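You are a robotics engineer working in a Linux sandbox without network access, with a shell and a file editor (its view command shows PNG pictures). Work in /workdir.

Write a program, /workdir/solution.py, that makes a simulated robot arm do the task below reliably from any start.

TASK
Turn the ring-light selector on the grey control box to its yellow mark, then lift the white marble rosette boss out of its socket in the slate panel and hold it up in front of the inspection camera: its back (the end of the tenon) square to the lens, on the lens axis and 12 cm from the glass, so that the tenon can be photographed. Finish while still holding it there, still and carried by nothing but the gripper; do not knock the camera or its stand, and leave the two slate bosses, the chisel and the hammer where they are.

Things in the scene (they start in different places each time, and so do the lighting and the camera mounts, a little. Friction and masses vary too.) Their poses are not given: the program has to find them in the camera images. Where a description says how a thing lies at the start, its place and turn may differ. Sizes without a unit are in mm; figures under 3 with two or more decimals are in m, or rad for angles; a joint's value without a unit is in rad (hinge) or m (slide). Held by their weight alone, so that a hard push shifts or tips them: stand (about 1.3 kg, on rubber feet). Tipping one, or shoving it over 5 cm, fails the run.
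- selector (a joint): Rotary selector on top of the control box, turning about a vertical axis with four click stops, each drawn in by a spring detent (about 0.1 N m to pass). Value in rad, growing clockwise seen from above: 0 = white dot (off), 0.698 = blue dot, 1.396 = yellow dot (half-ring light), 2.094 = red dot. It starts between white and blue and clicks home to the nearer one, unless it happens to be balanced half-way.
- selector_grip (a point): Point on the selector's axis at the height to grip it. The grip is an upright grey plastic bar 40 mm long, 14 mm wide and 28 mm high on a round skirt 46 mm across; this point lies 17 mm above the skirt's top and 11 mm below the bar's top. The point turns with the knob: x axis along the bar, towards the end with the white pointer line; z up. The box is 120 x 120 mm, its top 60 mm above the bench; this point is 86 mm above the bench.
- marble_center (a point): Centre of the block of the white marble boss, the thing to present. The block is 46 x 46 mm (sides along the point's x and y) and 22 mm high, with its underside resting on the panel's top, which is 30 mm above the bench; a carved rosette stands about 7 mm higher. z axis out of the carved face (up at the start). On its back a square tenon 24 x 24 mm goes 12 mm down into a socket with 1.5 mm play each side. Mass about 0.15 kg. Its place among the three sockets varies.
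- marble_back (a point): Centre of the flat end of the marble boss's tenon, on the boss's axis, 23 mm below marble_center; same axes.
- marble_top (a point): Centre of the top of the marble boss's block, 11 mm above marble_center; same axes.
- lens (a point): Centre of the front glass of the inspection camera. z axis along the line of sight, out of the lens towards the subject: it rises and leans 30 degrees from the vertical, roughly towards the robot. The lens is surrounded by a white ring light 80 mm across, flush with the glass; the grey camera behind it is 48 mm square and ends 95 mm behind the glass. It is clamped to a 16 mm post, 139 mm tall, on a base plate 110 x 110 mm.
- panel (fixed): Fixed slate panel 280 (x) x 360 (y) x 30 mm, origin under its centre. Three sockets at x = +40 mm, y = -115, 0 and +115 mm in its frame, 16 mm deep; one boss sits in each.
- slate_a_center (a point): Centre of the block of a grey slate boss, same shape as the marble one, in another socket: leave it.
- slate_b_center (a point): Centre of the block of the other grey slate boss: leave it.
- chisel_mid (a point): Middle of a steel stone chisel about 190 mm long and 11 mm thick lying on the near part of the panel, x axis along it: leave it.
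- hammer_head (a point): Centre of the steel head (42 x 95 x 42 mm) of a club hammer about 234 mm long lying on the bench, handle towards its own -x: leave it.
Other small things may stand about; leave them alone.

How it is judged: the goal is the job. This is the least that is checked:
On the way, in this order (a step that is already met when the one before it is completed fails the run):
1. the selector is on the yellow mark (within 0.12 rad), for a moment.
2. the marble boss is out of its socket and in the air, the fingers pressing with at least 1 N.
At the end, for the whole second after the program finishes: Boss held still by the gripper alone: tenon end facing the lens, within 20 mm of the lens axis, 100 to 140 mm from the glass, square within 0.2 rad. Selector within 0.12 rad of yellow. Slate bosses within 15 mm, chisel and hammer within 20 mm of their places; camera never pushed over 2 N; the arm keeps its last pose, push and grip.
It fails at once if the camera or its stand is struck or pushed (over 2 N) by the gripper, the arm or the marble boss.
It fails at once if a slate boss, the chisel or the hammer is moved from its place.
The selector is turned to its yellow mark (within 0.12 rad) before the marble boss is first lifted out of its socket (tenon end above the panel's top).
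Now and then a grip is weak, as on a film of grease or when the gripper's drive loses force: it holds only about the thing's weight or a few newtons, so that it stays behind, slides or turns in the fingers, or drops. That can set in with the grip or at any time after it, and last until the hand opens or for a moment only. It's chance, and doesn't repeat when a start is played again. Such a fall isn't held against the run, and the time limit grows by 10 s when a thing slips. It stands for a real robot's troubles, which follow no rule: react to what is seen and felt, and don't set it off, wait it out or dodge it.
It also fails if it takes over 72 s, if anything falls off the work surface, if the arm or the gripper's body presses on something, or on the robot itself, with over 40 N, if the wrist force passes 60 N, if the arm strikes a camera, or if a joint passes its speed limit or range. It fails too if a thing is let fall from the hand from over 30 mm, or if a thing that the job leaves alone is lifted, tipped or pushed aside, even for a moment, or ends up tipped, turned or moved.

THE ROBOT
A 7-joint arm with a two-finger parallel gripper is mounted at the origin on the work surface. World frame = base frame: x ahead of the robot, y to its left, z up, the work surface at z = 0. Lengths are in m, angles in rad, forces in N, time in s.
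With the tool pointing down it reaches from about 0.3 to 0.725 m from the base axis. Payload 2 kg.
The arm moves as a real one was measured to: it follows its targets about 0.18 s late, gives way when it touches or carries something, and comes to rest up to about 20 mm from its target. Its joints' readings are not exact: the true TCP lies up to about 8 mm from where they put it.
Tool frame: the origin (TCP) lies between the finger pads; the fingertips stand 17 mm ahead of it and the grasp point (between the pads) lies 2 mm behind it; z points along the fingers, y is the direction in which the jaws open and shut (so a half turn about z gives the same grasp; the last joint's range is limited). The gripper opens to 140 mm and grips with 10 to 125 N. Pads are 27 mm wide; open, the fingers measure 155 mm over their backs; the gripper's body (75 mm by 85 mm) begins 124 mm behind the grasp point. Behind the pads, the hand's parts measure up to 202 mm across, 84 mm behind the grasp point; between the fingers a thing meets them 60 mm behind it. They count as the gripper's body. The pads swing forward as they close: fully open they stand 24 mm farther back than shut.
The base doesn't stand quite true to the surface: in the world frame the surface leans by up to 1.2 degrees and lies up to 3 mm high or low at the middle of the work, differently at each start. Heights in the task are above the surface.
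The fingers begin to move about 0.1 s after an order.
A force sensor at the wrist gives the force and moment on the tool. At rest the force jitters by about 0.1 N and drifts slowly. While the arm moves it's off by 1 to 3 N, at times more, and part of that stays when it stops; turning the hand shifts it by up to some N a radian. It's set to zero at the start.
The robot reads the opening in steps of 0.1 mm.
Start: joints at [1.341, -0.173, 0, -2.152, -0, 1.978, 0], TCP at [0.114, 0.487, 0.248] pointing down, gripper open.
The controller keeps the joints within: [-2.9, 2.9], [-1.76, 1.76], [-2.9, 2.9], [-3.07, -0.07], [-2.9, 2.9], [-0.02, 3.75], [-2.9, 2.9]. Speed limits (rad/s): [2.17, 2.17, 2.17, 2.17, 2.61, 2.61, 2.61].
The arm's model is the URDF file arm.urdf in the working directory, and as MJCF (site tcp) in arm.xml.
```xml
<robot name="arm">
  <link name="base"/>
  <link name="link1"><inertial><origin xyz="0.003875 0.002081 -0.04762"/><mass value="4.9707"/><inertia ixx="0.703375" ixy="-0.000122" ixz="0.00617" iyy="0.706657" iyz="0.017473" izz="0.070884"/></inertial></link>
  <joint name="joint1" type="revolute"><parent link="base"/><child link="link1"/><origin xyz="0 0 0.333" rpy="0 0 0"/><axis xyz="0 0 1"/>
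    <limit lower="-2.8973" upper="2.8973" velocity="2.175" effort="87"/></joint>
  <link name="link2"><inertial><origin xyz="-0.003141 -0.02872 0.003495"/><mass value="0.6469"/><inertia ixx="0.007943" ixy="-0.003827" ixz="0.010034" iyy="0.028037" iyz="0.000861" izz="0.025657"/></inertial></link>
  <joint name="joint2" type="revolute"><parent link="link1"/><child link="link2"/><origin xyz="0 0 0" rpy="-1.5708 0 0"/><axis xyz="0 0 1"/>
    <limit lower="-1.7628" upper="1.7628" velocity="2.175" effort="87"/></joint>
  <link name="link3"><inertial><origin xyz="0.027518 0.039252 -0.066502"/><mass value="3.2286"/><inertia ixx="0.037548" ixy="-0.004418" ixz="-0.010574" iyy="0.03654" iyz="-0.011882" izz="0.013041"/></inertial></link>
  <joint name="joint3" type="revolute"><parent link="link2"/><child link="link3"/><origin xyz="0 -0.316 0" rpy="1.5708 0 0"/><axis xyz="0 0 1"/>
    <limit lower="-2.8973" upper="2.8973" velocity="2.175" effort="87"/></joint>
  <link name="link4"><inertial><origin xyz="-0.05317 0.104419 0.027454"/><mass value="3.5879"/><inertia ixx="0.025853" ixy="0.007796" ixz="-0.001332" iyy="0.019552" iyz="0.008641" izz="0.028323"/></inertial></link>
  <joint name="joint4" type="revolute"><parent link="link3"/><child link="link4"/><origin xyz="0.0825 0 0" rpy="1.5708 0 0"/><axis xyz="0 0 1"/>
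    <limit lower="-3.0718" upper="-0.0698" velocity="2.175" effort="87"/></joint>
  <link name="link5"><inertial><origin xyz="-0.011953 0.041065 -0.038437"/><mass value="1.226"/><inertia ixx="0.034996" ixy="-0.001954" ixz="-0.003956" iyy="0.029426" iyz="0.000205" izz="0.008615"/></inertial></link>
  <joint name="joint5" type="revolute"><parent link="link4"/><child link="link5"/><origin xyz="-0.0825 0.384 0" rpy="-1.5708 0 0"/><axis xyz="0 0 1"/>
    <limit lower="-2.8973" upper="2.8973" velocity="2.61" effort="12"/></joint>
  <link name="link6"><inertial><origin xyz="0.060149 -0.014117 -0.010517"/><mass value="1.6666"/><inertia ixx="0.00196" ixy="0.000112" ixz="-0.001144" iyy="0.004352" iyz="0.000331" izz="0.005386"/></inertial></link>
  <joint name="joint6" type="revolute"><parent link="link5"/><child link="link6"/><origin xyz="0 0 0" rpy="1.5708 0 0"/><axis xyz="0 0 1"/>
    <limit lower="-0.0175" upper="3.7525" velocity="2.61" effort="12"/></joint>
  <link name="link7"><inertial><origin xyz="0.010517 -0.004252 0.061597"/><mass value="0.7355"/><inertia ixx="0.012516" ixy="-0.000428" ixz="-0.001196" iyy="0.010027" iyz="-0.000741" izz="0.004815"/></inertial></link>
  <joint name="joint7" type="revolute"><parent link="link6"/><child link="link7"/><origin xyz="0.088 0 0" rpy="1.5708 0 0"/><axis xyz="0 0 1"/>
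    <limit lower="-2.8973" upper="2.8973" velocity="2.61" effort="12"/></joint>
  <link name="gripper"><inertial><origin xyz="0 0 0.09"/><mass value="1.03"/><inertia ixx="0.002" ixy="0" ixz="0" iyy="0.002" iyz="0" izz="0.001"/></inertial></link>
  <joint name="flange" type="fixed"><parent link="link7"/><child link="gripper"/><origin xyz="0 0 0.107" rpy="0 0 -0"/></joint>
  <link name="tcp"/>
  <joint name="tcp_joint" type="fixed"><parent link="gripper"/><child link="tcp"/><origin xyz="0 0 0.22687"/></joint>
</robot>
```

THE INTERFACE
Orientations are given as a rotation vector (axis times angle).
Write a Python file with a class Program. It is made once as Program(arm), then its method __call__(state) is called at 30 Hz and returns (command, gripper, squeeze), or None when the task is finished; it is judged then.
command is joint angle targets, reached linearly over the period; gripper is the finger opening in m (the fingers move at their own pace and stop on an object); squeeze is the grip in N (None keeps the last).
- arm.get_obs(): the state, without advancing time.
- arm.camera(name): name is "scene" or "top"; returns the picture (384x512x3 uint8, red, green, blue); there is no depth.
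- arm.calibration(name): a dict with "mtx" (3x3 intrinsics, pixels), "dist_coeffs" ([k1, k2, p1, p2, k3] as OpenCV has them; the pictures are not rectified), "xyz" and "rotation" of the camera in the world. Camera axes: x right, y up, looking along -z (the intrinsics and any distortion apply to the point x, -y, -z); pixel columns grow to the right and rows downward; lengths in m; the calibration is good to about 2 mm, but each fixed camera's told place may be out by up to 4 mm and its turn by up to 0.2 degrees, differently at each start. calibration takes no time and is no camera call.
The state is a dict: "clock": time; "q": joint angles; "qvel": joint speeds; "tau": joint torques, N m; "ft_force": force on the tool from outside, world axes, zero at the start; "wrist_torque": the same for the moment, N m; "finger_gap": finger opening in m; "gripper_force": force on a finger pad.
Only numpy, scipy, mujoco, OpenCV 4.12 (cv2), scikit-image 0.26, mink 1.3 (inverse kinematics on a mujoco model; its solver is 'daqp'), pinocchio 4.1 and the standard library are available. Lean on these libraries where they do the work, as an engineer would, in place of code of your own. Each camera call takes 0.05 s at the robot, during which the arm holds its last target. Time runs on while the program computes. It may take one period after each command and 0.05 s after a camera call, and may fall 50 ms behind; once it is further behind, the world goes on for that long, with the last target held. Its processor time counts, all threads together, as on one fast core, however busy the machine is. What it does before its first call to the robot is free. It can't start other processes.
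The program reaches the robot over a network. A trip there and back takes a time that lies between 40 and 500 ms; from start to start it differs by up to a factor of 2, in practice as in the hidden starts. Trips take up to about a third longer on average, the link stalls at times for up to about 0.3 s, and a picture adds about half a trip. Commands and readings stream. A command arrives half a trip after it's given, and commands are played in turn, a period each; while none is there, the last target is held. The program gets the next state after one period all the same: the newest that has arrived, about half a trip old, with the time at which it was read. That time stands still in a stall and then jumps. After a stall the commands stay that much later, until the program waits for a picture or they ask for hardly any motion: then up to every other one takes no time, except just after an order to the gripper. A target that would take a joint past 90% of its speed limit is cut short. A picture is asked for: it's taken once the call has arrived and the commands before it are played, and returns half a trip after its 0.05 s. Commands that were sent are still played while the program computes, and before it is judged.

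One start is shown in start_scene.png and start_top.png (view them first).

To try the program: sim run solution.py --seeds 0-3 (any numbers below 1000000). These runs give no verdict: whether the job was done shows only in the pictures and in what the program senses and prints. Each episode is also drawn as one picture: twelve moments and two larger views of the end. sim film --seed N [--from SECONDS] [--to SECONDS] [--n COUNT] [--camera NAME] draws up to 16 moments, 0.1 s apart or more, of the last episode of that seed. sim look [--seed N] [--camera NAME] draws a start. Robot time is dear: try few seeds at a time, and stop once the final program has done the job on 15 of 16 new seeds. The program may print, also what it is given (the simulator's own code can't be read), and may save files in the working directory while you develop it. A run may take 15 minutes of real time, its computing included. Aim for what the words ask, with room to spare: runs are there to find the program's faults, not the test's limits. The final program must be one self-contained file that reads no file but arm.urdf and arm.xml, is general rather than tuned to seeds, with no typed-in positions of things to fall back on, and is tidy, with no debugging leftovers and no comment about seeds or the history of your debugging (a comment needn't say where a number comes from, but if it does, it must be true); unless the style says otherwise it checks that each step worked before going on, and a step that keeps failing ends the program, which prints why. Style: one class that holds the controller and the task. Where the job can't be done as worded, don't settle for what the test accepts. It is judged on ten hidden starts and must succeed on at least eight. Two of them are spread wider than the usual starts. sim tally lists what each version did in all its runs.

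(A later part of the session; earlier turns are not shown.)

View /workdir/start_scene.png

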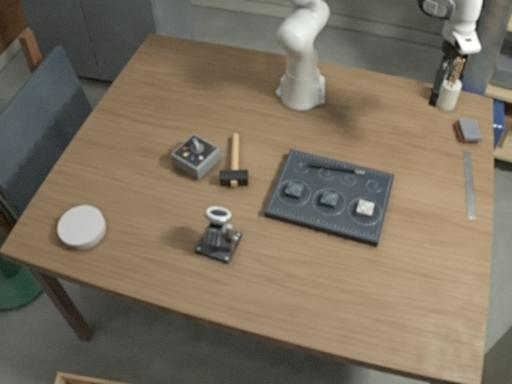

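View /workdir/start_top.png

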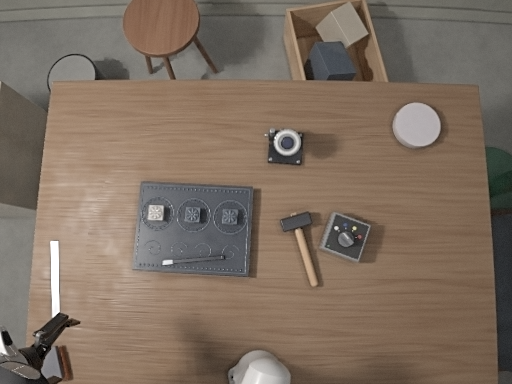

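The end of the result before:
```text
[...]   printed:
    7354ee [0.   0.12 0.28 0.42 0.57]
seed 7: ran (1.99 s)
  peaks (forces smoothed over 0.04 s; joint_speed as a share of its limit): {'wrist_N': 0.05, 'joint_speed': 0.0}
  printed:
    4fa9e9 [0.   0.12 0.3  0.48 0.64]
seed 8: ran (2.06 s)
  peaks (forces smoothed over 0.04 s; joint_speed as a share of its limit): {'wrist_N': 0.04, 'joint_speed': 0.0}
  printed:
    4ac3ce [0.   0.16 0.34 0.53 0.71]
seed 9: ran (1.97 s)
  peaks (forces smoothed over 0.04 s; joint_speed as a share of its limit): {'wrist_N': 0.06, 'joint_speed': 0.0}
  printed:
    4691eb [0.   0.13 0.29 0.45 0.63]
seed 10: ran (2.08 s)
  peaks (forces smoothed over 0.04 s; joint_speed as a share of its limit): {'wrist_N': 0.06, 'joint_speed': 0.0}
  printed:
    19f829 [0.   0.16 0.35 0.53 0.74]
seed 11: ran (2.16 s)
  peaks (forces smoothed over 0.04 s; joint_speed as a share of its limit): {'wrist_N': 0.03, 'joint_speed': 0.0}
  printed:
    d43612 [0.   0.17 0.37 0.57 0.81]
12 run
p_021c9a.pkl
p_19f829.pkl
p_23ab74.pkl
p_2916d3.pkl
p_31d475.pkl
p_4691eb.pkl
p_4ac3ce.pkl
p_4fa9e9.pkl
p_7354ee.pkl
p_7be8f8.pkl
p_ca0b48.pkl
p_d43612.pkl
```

```bash
cd /workdir; cat > dev/common.py <<'E'
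import pickle,cv2,numpy as np
from scipy.spatial.transform import Rotation as Rot
H='2916d3 021c9a 7be8f8 31d475 23ab74 ca0b48 7354ee 4fa9e9 4ac3ce 4691eb 19f829 d43612'.split()
D=[pickle.load(open(f'/workdir/data/p_{h}.pkl','rb')) for h in H]
def proj(cal,P):
    R=Rot.from_rotvec(cal['rotation']).as_matrix()@np.diag([1,-1,-1])
    c=(np.asarray(P)-cal['xyz'])@R
    x=c[...,:2]/c[...,2:]
    x=x*(1+cal['dist_coeffs'][0]*(x**2).sum(-1,keepdims=True))
    return x*cal['mtx'][0,0]+cal['mtx'][:2,2]
def ortho(cal,im,z,x0,x1,y0,y1,res):
    X,Y=np.meshgrid(np.arange(x1,x0,-res),np.arange(y1,y0,-res),indexing='ij')
    uv=proj(cal,np.stack([X,Y,X*0+z],-1)).astype('f4')
    return cv2.remap(im,uv[...,0],uv[...,1],cv2.INTER_CUBIC)
def save(n,im): cv2.imwrite(n,np.clip(im,0,255).astype('u1')[...,::-1])
def grid(l,n): return np.vstack([np.hstack(l[i:i+n]) for i in range(0,len(l),n)])
E
cd dev; python -c "
from common import *
save('a.png',grid([ortho(d['cal']['top'],d['im']['top'][0],.04,.2,.85,-.5,.5,.002) for d in D],3))
save('b.png',grid([d['im']['scene'][0][60:320] for d in D],3))
d=D[0];print((d['im']['top'][0].astype(float)-d['im']['top'][1]).std(),(d['im']['scene'][0].astype(float)-d['im']['scene'][1]).std())
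"
```

View /workdir/dev/a.png

View /workdir/dev/b.png

```text
2.0758406925530206 2.327044753401157
```

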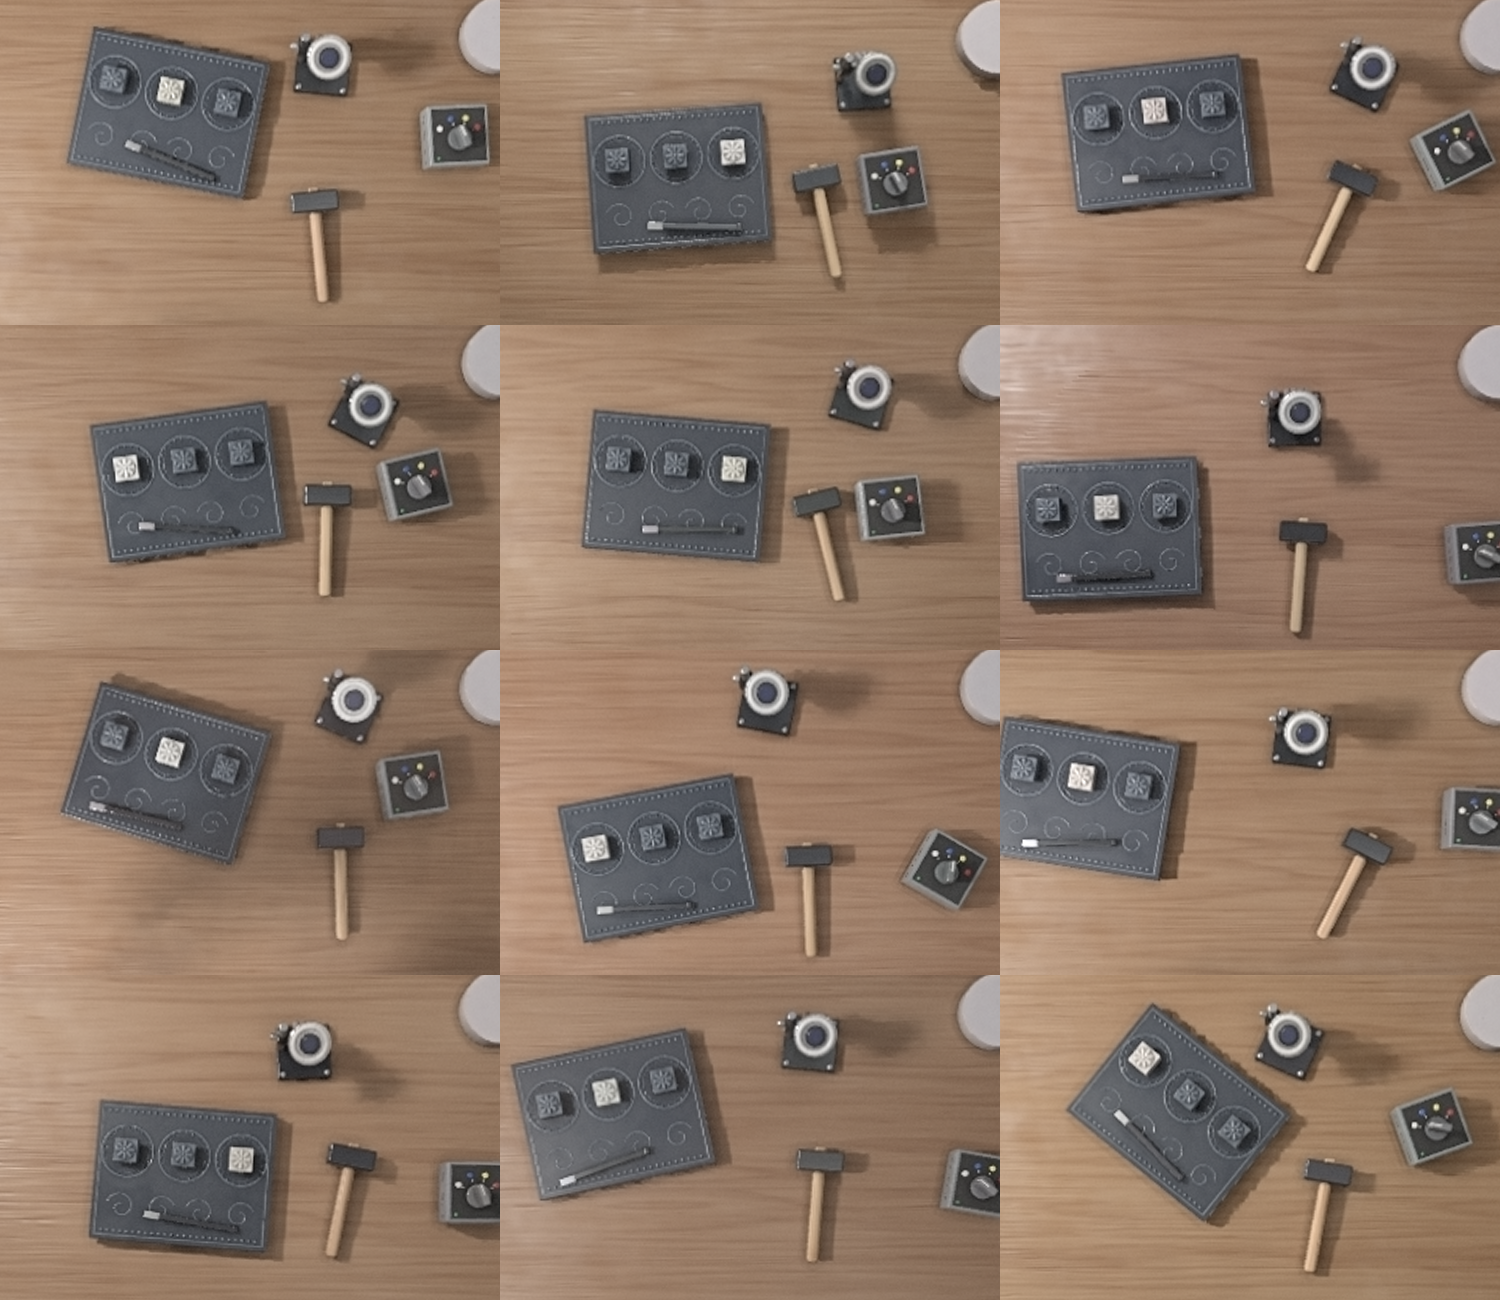

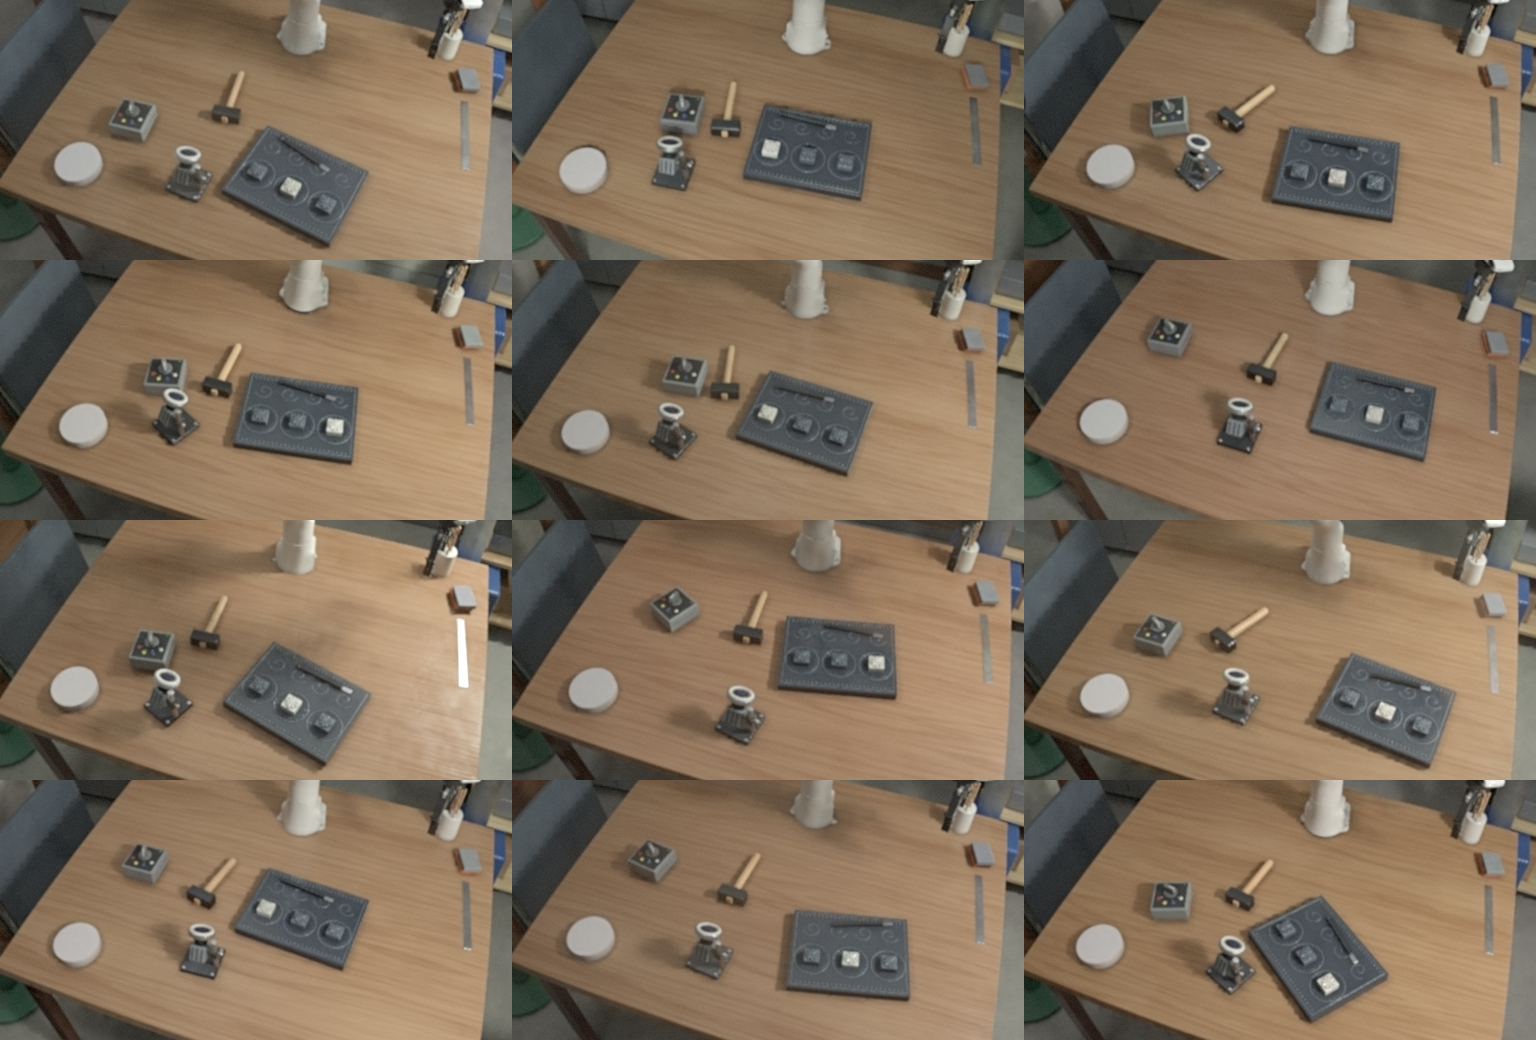

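```bash
cd /workdir/dev; cat > z.py <<'E'
from common import *
def ray(cal,uv):
    x=cv2.undistortPoints(np.array([[uv]],float),cal['mtx'],cal['dist_coeffs'])[0,0]
    return Rot.from_rotvec(cal['rotation']).as_matrix()@np.array([x[0],-x[1],-1])
def at(cal,uv,z):
    r=ray(cal,uv);return cal['xyz']+r*(z-cal['xyz'][2])/r[2]
ringo=[(327,57),(378,74),(374,67),(371,80),(369,63),(299,87),(354,48),(265,42),(305,81),(309,68),(315,60),(288,58)]
boxo=[(459,137),(396,183),(460,150),(420,160),(394,184),(486,229),(416,134),(447,222),(483,170),(479,220),(485,210),(438,152)]
def guess(d,o,z):
    c=d['cal']['top'];return at(c,proj(c,[.85-o[1]*.002,.5-o[0]*.002,.04]),z)
def crop(d,n,P,r=30,S=380):
    u,v=proj(d['cal'][n],P);return cv2.resize(cv2.getRectSubPix(np.mean(d['im'][n],0).astype('f4'),(2*r,2*r),(u,v)),(S,S),interpolation=cv2.INTER_CUBIC)
if __name__=='__main__':
  L=[]
  for i in(0,1,3,5,7,11):
    P=guess(D[i],ringo[i],.16);print(P)
    L+=[crop(D[i],'top',P),crop(D[i],'scene',P-[0,0,.07],36)]
  save('a.png',grid(L,4))
  L=[]
  for i in range(12):
    P=guess(D[i],boxo[i],.06);print(P)
    L+=[ortho(D[i]['cal']['top'],np.mean(D[i]['im']['top'],0).astype('f4'),.06,P[0]-.09,P[0]+.08999,P[1]-.09,P[1]+.08999,.0005)]
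  save('b.png',grid(L,4))
E
python z.py
```

View /workdir/dev/a.png

View /workdir/dev/b.png

```text
[ 0.6970853  -0.14056457  0.16      ]
[ 0.66764391 -0.2303195   0.16      ]
[ 0.6545165  -0.21831431  0.16      ]
[ 0.64289223 -0.08889804  0.16      ]
[ 0.72128896 -0.02953129  0.16      ]
[ 0.6943028  -0.06814439  0.16      ]
[ 0.57220226 -0.4113255   0.06      ]
[ 0.48186465 -0.28712696  0.06      ]
[ 0.54652087 -0.4130435   0.06      ]
[ 0.52673345 -0.33443087  0.06      ]
[ 0.47984152 -0.28335667  0.06      ]
[ 0.3912135  -0.46425214  0.06      ]
[ 0.57881499 -0.32676925  0.06      ]
[ 0.40458537 -0.38781759  0.06      ]
[ 0.50772285 -0.45803472  0.06      ]
[ 0.40916822 -0.45029237  0.06      ]
[ 0.42930212 -0.46252205  0.06      ]
[ 0.54247586 -0.3697566   0.06      ]
```

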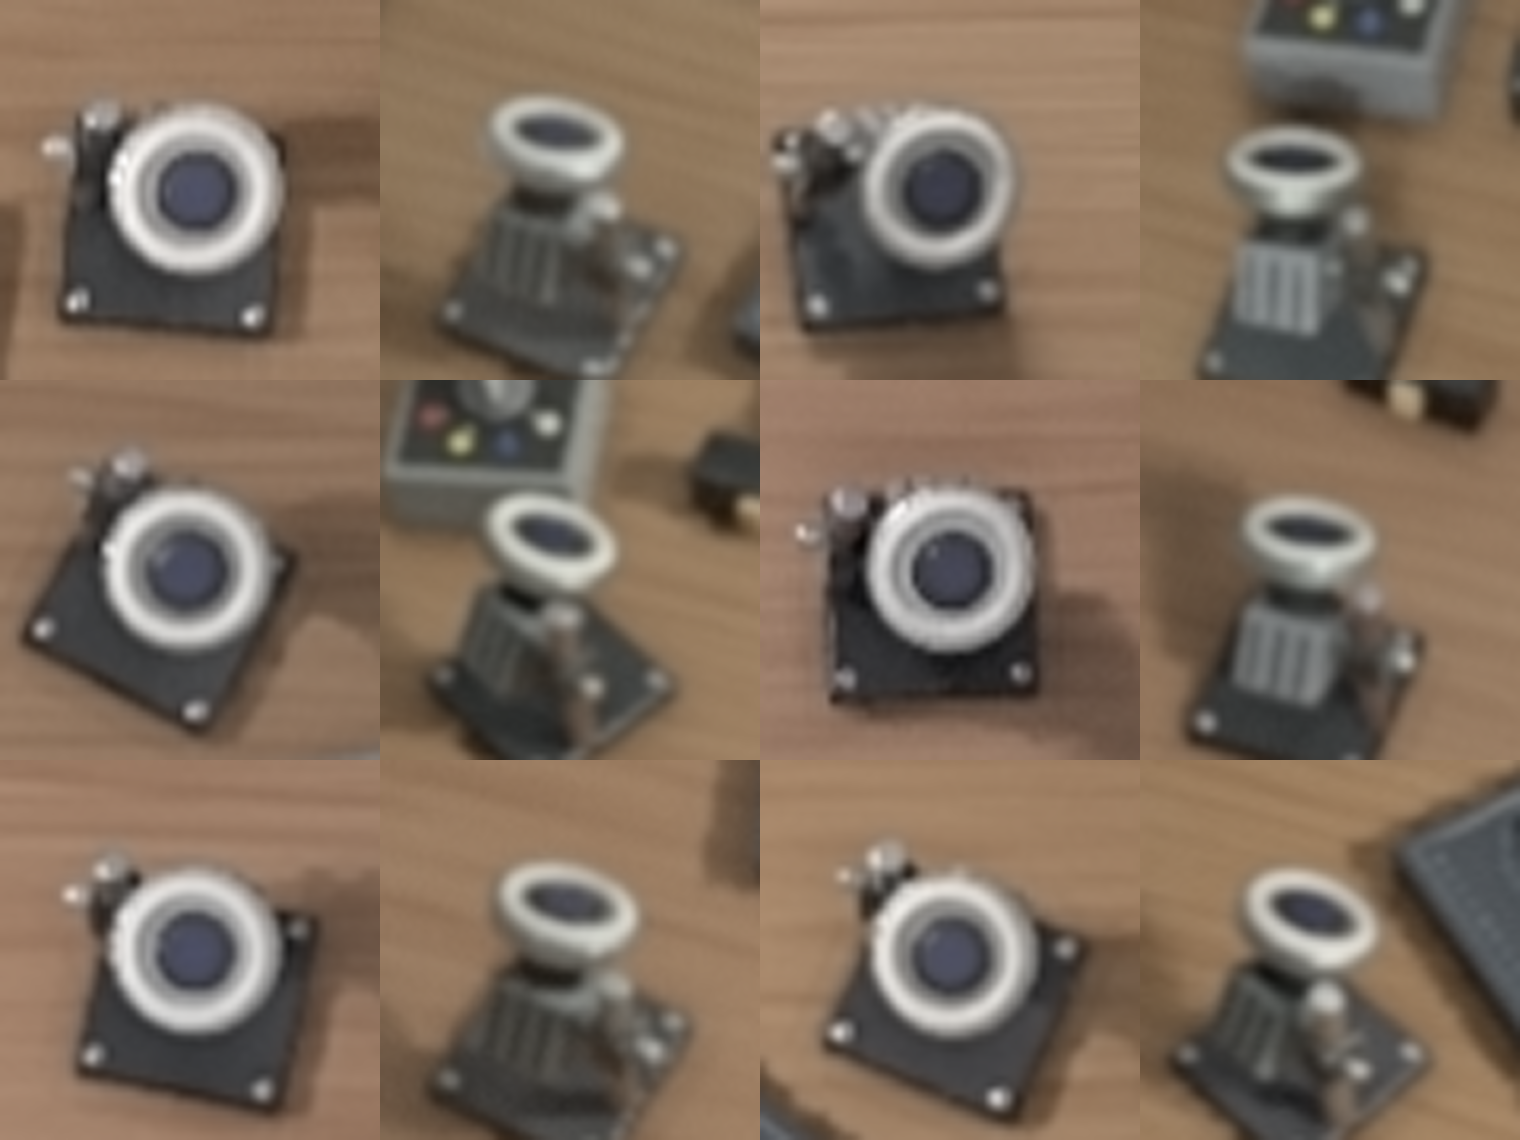

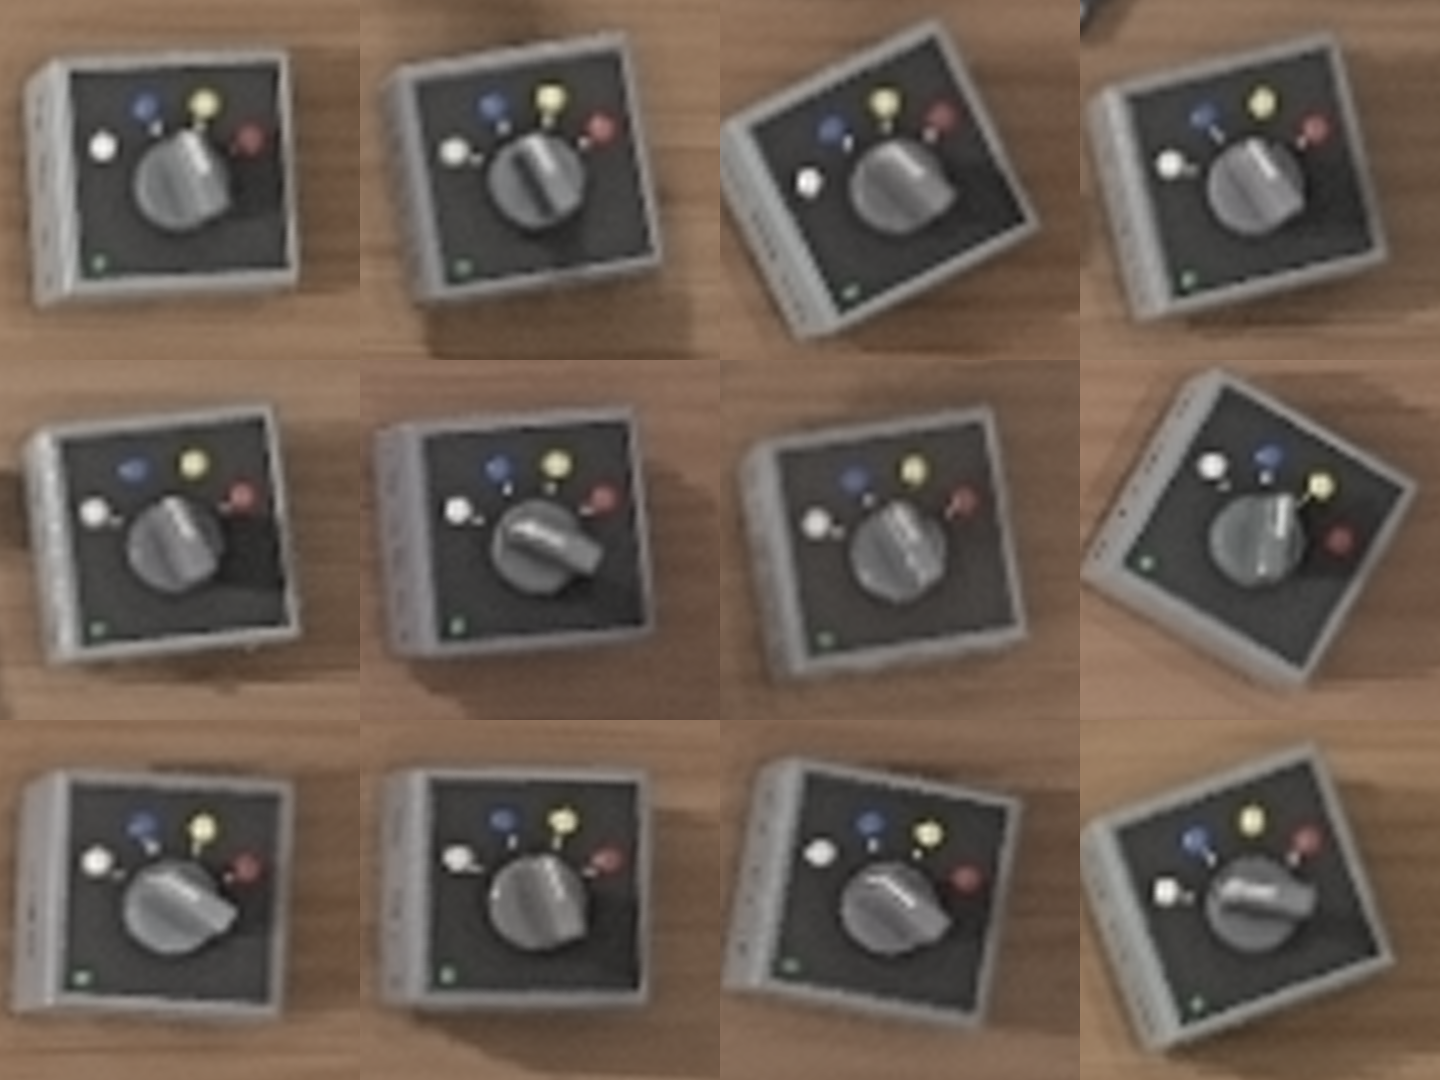

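```bash
cd /workdir/dev; cat > vis.py <<'E'
import cv2, numpy as np, time
from scipy.optimize import least_squares
from scipy.spatial.transform import Rotation
from scipy.special import expit
def pose(p=(0,0,0), r=(0,0,0)):
    T=np.eye(4);T[:3,3]=p;T[:3,:3]=Rotation.from_rotvec(r).as_matrix() ;return T
def moved(T,P): return np.asarray(P)@T[:3,:3].T+T[:3,3]
def rect(a,b,z,x=0,y=0): return np.array([[x+i*a/2,y+j*b/2,z] for i,j in((1,1),(-1,1),(-1,-1),(1,-1))])
def disc(d,z,x=0,y=0,n=16):
    a=np.arange(n)*2*np.pi/n;return np.c_[x+d/2*np.cos(a),y+d/2*np.sin(a),np.full(n,z)]
def block(a,b,z0,z1,x=0,y=0):
    lo,hi=rect(a,b,z0,x,y),rect(a,b,z1,x,y)
    return [np.r_[lo,hi]]+[np.array([lo[i-1],lo[i],hi[i],hi[i-1]]) for i in range(4)]+[lo[::-1],hi]
class Cam:
    def __init__(s,cal):
        s.p=np.array(cal['xyz']);s.R=Rotation.from_rotvec(cal['rotation']).as_matrix()@np.diag([1,-1,-1.]);s.K=cal['mtx'];s.k=cal['dist_coeffs']
    def proj(s,P):
        c=(P-s.p)@s.R;x=c[...,:2]/c[...,2:]
        return x*(1+s.k[0]*(x*x).sum(-1,keepdims=True))*s.K[0,0]+s.K[:2,2]
def weights(cam,pix,layers,soft):
    W=np.zeros((len(layers)+3,len(pix)),'f4');clear=np.ones(len(pix),'f4')
    for i in range(len(layers)-1,-1,-1):
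        P=layers[i];uv=cam.proj(P).astype('f4')
        if len(P)==4:
            e=uv[1]-uv[0];f=uv[2]-uv[1]
            if e[0]*f[1]-e[1]*f[0]>0: continue
        h=cv2.convexHull(uv)[:,0]
        if len(h)<3: continue
        e=np.roll(h,-1,0)-h;n=np.c_[-e[:,1],e[:,0]]/(np.hypot(*e.T)[:,None]+1e-9)
        d=(n@pix.T-(n*h).sum(1)[:,None])/soft
        a=expit(d).prod(0) if len(P)==4 else expit(d.min(0))
        W[i]=a*clear;clear=clear-W[i]
    W[-3]=clear;W[-2:]=clear*((pix-pix.mean(0))/20).T
    return W
def fit(cam,im,model,x0,step,soft=.55,margin=3,nfev=15,dbg=False):
    x0=np.array(x0,float);step=np.array(step)
    uv=cam.proj(np.vstack(model(x0)))
    m=np.zeros(im.shape[:2],'u1');cv2.fillConvexPoly(m,cv2.convexHull(np.round(uv).astype('i4')),1)
    m=cv2.dilate(m,cv2.getStructuringElement(cv2.MORPH_ELLIPSE,(2*margin+1,)*2))
    v,u=np.nonzero(m);pix=np.c_[u,v].astype('f4');Y=cv2.GaussianBlur(im.astype('f4'),(0,0),.6)[v,u].astype(float)
    def res(d,full=False):
        W=weights(cam,pix,model(x0+d*step),soft).astype(float)
        C=np.linalg.solve(W@W.T+.02*np.eye(len(W)),W@(Y-Y.mean(0)))
        r=W.T@C+Y.mean(0)-Y
        return (r,C+Y.mean(0)) if full else r.ravel()
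    def jac(d):
        r=res(d);return np.stack([(res(d+e)-r)/.05 for e in .05*np.eye(len(d))],1)
    s=least_squares(res,np.zeros(len(x0)),jac,loss='soft_l1',f_scale=10,max_nfev=nfev,ftol=1e-4)
    r,C=res(s.x,True)
    if dbg:
        o=im.astype('f4').copy();o[v,u]=Y+r
        c=uv.mean(0);cr=lambda i:cv2.resize(cv2.getRectSubPix(i.astype('f4'),(64,64),tuple(c)),(256,256),interpolation=cv2.INTER_CUBIC)
        dbg.append(np.hstack([cr(im),cr(o)]))
    return x0+s.x*step,np.sqrt((r**2).mean())/Y.std(0).mean(),C
E
cat > t1.py <<'E'
from z import *
from vis import *
np.set_printoptions(precision=4,suppress=True,linewidth=160)
def box(x):
    T=pose((x[0],x[1],.06),(0,0,x[2]));L=block(.12,.12,-.06,0)+[rect(x[4],x[4],0)]
    for k in range(4):
        a=np.pi/3-k*.698;L.append(disc(.013,0,x[6]+x[5]*np.cos(a),x[5]*np.sin(a),8))
    L+=[np.r_[disc(.046,0,x[6]),disc(.046,.009,x[6])],disc(.046,.009,x[6])]
    K=pose((x[6],0,0),(0,0,np.pi/3-x[3]))
    L+=[moved(K,p) for p in block(.04,.014,.009,.037)+[rect(.018,.004,.037,.01)]]
    return [moved(T,p) for p in L]
yaw=[.03,.17,.47,.25,.1,.07,.13,-.55,-.03,0,-.15,.35];kn=[.7]*5+[0,.7,.7,0,.7,0,0]
dbg=[0]
for i,d in enumerate(D):
    P=guess(d,boxo[i],.075);x=[P[0],P[1],yaw[i],kn[i],.108,.042,0]
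    for n in('top','scene'):
        t=time.time();x,e,C=fit(Cam(d['cal'][n]),np.mean(d['im'][n],0),box,x,[.003,.003,.05,.15,.003,.003,.003],dbg=dbg);print(i,n,x,round(e,3),round(time.time()-t,2))
save('a.png',grid(dbg[1:13],2))
E
export OMP_NUM_THREADS=1 OPENBLAS_NUM_THREADS=1; python t1.py
cat > t2.py <<'E'
from z import *
from vis import *
np.set_printoptions(precision=4,suppress=True,linewidth=160)
# x: lens xyz, yaw, base dx, dy, glass d, inner d, thick, base dz
def stand(x,h=.16):
    T=pose((x[0],x[1],h),(0,0,x[2]));A=pose(r=(0,-np.pi/6,0))
    L=block(.11,.11,-h+x[8],-h+x[8]+.010,x[3],x[4])
    L+=[disc(.01,-h+x[8]+.013,x[3]+i*.043,x[4]+j*.043,8) for i in(-1,1) for j in(-1,1)]
    L+=[np.r_[disc(.016,-h+.01,x[9],x[10],8),disc(.016,-h+.149,x[9],x[10],8)],disc(.016,-h+.149,x[9],x[10],8)]
    L+=[moved(A,p) for p in block(.048,.048,-.095,-.04)+[np.r_[disc(.04,-.04),disc(.04,-.01)],np.r_[disc(.08,-x[7]),disc(.08,0)],disc(.08,0),disc(x[6],0),disc(x[5],0)]]
    return [moved(T,p) for p in L]
yaw=[-.07,.05,-.4,-.45,-.25,0,-.4,-.13,-.05,0,-.1,-.3]
dbg=[0]
for i,d in enumerate(D):
    P=guess(d,ringo[i],.16);x=[P[0],P[1],yaw[i],.02,0,.036,.052,.012,0,.04,.045]
    for n in('top','scene'):
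        t=time.time();x,e,C=fit(Cam(d['cal'][n]),np.mean(d['im'][n],0),stand,x,[.003,.003,.05]+[.003]*5+[1e-6,.003,.003],nfev=30,dbg=dbg);print(i,n[:3],x,round(e,3),round(time.time()-t,2))
save('b.png',grid(dbg[1:13],2))
E
python t2.py
```

View /workdir/dev/a.png

View /workdir/dev/b.png

```text
0 top [ 0.5775 -0.4103  0.0518  0.6966  0.1061  0.043  -0.0082] 0.385 0.21
0 scene [ 0.567  -0.4121  0.0525  0.6445  0.1058  0.0439 -0.01  ] 0.385 0.28
1 top [ 0.488  -0.2829  0.155   0.7066  0.1053  0.0426 -0.0068] 0.379 0.16
1 scene [ 0.4922 -0.2914  0.1545  0.6873  0.1054  0.0427 -0.0064] 0.532 0.25
2 top [ 0.5497 -0.4064  0.4555  0.6417  0.106   0.0429 -0.008 ] 0.368 0.13
2 scene [ 0.55   -0.3967  0.4714  0.6409  0.1046  0.0424 -0.0072] 0.414 0.2
3 top [ 0.5306 -0.3293  0.2406  0.6214  0.1059  0.0432 -0.008 ] 0.416 0.16
3 scene [ 0.5349 -0.3264  0.2372  0.5452  0.1021  0.0429 -0.0091] 0.64 0.12
4 top [ 0.4845 -0.2796  0.1135  0.6505  0.1061  0.0433 -0.0079] 0.465 0.14
4 scene [ 0.4721 -0.2888  0.1039  0.6829  0.1074  0.0446 -0.0104] 0.441 0.22
5 top [ 0.3959 -0.4606  0.0784  0.0153  0.1052  0.0422 -0.0076] 0.406 0.14
5 scene [ 0.4016 -0.469   0.0917  0.0937  0.1039  0.0427 -0.0077] 0.352 0.24
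6 top [ 0.5793 -0.3237  0.1488  0.6288  0.1065  0.0429 -0.0078] 0.364 0.14
6 scene [ 0.5846 -0.3234  0.1516  0.6395  0.1024  0.0432 -0.0096] 0.709 0.14
7 top [ 0.4118 -0.3891 -0.5261  0.6891  0.1058  0.0429 -0.0088] 0.37 0.15
7 scene [ 0.4061 -0.3865 -0.5158  0.5703  0.1043  0.0435 -0.0095] 0.383 0.24
8 top [ 0.5116 -0.4533 -0.0534  0.0033  0.107   0.0437 -0.0086] 0.39 0.15
8 scene [ 0.5172 -0.4521 -0.0483 -0.0187  0.1058  0.0442 -0.0102] 0.333 0.14
9 top [ 0.4163 -0.447  -0.0035  0.5732  0.1067  0.0432 -0.0082] 0.384 0.19
9 scene [ 0.4092 -0.4439 -0.0148  0.5724  0.1057  0.044  -0.0101] 0.381 0.17
10 top [ 0.4332 -0.4572 -0.1738  0.0078  0.1057  0.0434 -0.0085] 0.386 0.13
10 scene [ 0.4366 -0.4528 -0.168  -0.021   0.1055  0.0435 -0.0099] 0.336 0.15
11 top [ 0.5469 -0.3627  0.3452  0.0001  0.1065  0.0433 -0.0083] 0.364 0.15
11 scene [ 0.5473 -0.3653  0.3424  0.0611  0.1055  0.0423 -0.0076] 0.366 0.12
0 top [ 0.6968 -0.1428 -0.1206  0.0288 -0.0037  0.0396  0.0513 -0.0016 -0.      0.0351  0.0458] 0.249 0.37
0 sce [ 0.6919 -0.1408 -0.0989  0.0348 -0.0137  0.0601  0.0432  0.0199  0.0001  0.0376  0.0504] 0.514 0.7
1 top [ 0.6701 -0.2263  0.0672  0.0123 -0.0061  0.0389  0.0505 -0.     -0.      0.0369  0.0454] 0.369 0.58
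1 sce [ 0.6655 -0.2372  0.0726  0.0371 -0.0031  0.0292  0.0579 -0.0122  0.      0.0281  0.0502] 0.727 0.76
2 top [ 0.6785 -0.2192 -0.4585  0.0298 -0.0021  0.0394  0.0501 -0.0022 -0.      0.0364  0.0474] 0.239 0.28
2 sce [ 0.6719 -0.2057 -0.3523  0.0498 -0.0239  0.0579  0.0683  0.0171 -0.0005  0.0558  0.0256] 0.644 0.89
3 top [ 0.6549 -0.2163 -0.4901  0.0311 -0.0018  0.0393  0.05   -0.0001 -0.      0.0362  0.0469] 0.242 0.3
3 sce [ 0.6541 -0.2082 -0.4425  0.0386 -0.0083  0.0829  0.0664  0.0154 -0.0019  0.0534  0.0613] 0.57 0.98
4 top [ 0.6887 -0.2141 -0.3101  0.0282 -0.0064  0.039   0.051  -0.0001 -0.      0.0357  0.0454] 0.253 0.45
4 sce [ 0.6783 -0.2151 -0.2744  0.0347 -0.014   0.094   0.0735  0.0158  0.001   0.0423  0.0483] 0.5 0.79
5 top [ 0.6439 -0.0892  0.0266  0.025  -0.0034  0.0389  0.053  -0.0001  0.      0.0359  0.0428] 0.277 0.34
5 sce [ 0.6674 -0.0872  0.0382  0.0074 -0.0079  0.0466  0.0284  0.0158 -0.0003  0.0238  0.0463] 0.388 0.97
6 top [ 0.7145 -0.188  -0.416   0.028  -0.0018  0.0386  0.0561 -0.0132 -0.      0.0372  0.0467] 0.187 0.28
6 sce [ 0.7098 -0.1845 -0.3789  0.0404 -0.0002  0.0579  0.0471  0.0027  0.0001  0.0434  0.0425] 0.649 0.82
7 top [ 0.721  -0.0307 -0.2149  0.0316  0.0003  0.0394  0.0514 -0.0053 -0.      0.0341  0.0507] 0.241 0.38
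7 sce [ 0.7169 -0.0201 -0.2308  0.0391 -0.0093  0.0479  0.034  -0.0625 -0.0003  0.0382  0.0506] 0.549 0.83
8 top [ 0.6539 -0.0977 -0.134   0.0256 -0.005   0.0391  0.0507 -0.001   0.      0.035   0.0461] 0.249 0.33
8 sce [ 0.6468 -0.0932 -0.1173  0.0389 -0.0093  0.1049  0.0864 -0.0037 -0.001   0.0581  0.0554] 0.493 0.92
9 top [ 0.679  -0.1058  0.0351  0.0247 -0.007   0.0391  0.0528 -0.0016  0.      0.0351  0.0476] 0.28 0.29
9 sce [ 0.6876 -0.0957  0.0496  0.0119 -0.0099  0.0203  0.0709  0.0135  0.0012  0.036   0.0453] 0.605 0.99
10 top [ 0.6957 -0.1177 -0.121   0.0254 -0.0039  0.038   0.0497 -0.     -0.      0.0346  0.0466] 0.282 0.32
10 sce [ 0.6869 -0.1107 -0.0603  0.0372 -0.0115  0.0982 -0.0015 -0.004  -0.0003  0.0585  0.0555] 0.529 0.95
11 top [ 0.6922 -0.0678 -0.4325  0.03   -0.002   0.04    0.0505 -0.0015 -0.      0.0337  0.0499] 0.283 0.48
11 sce [ 0.6934 -0.0598 -0.4106  0.0351 -0.0158  0.0415  0.0976  0.0145 -0.0004  0.0483  0.0518] 0.617 1.13
```

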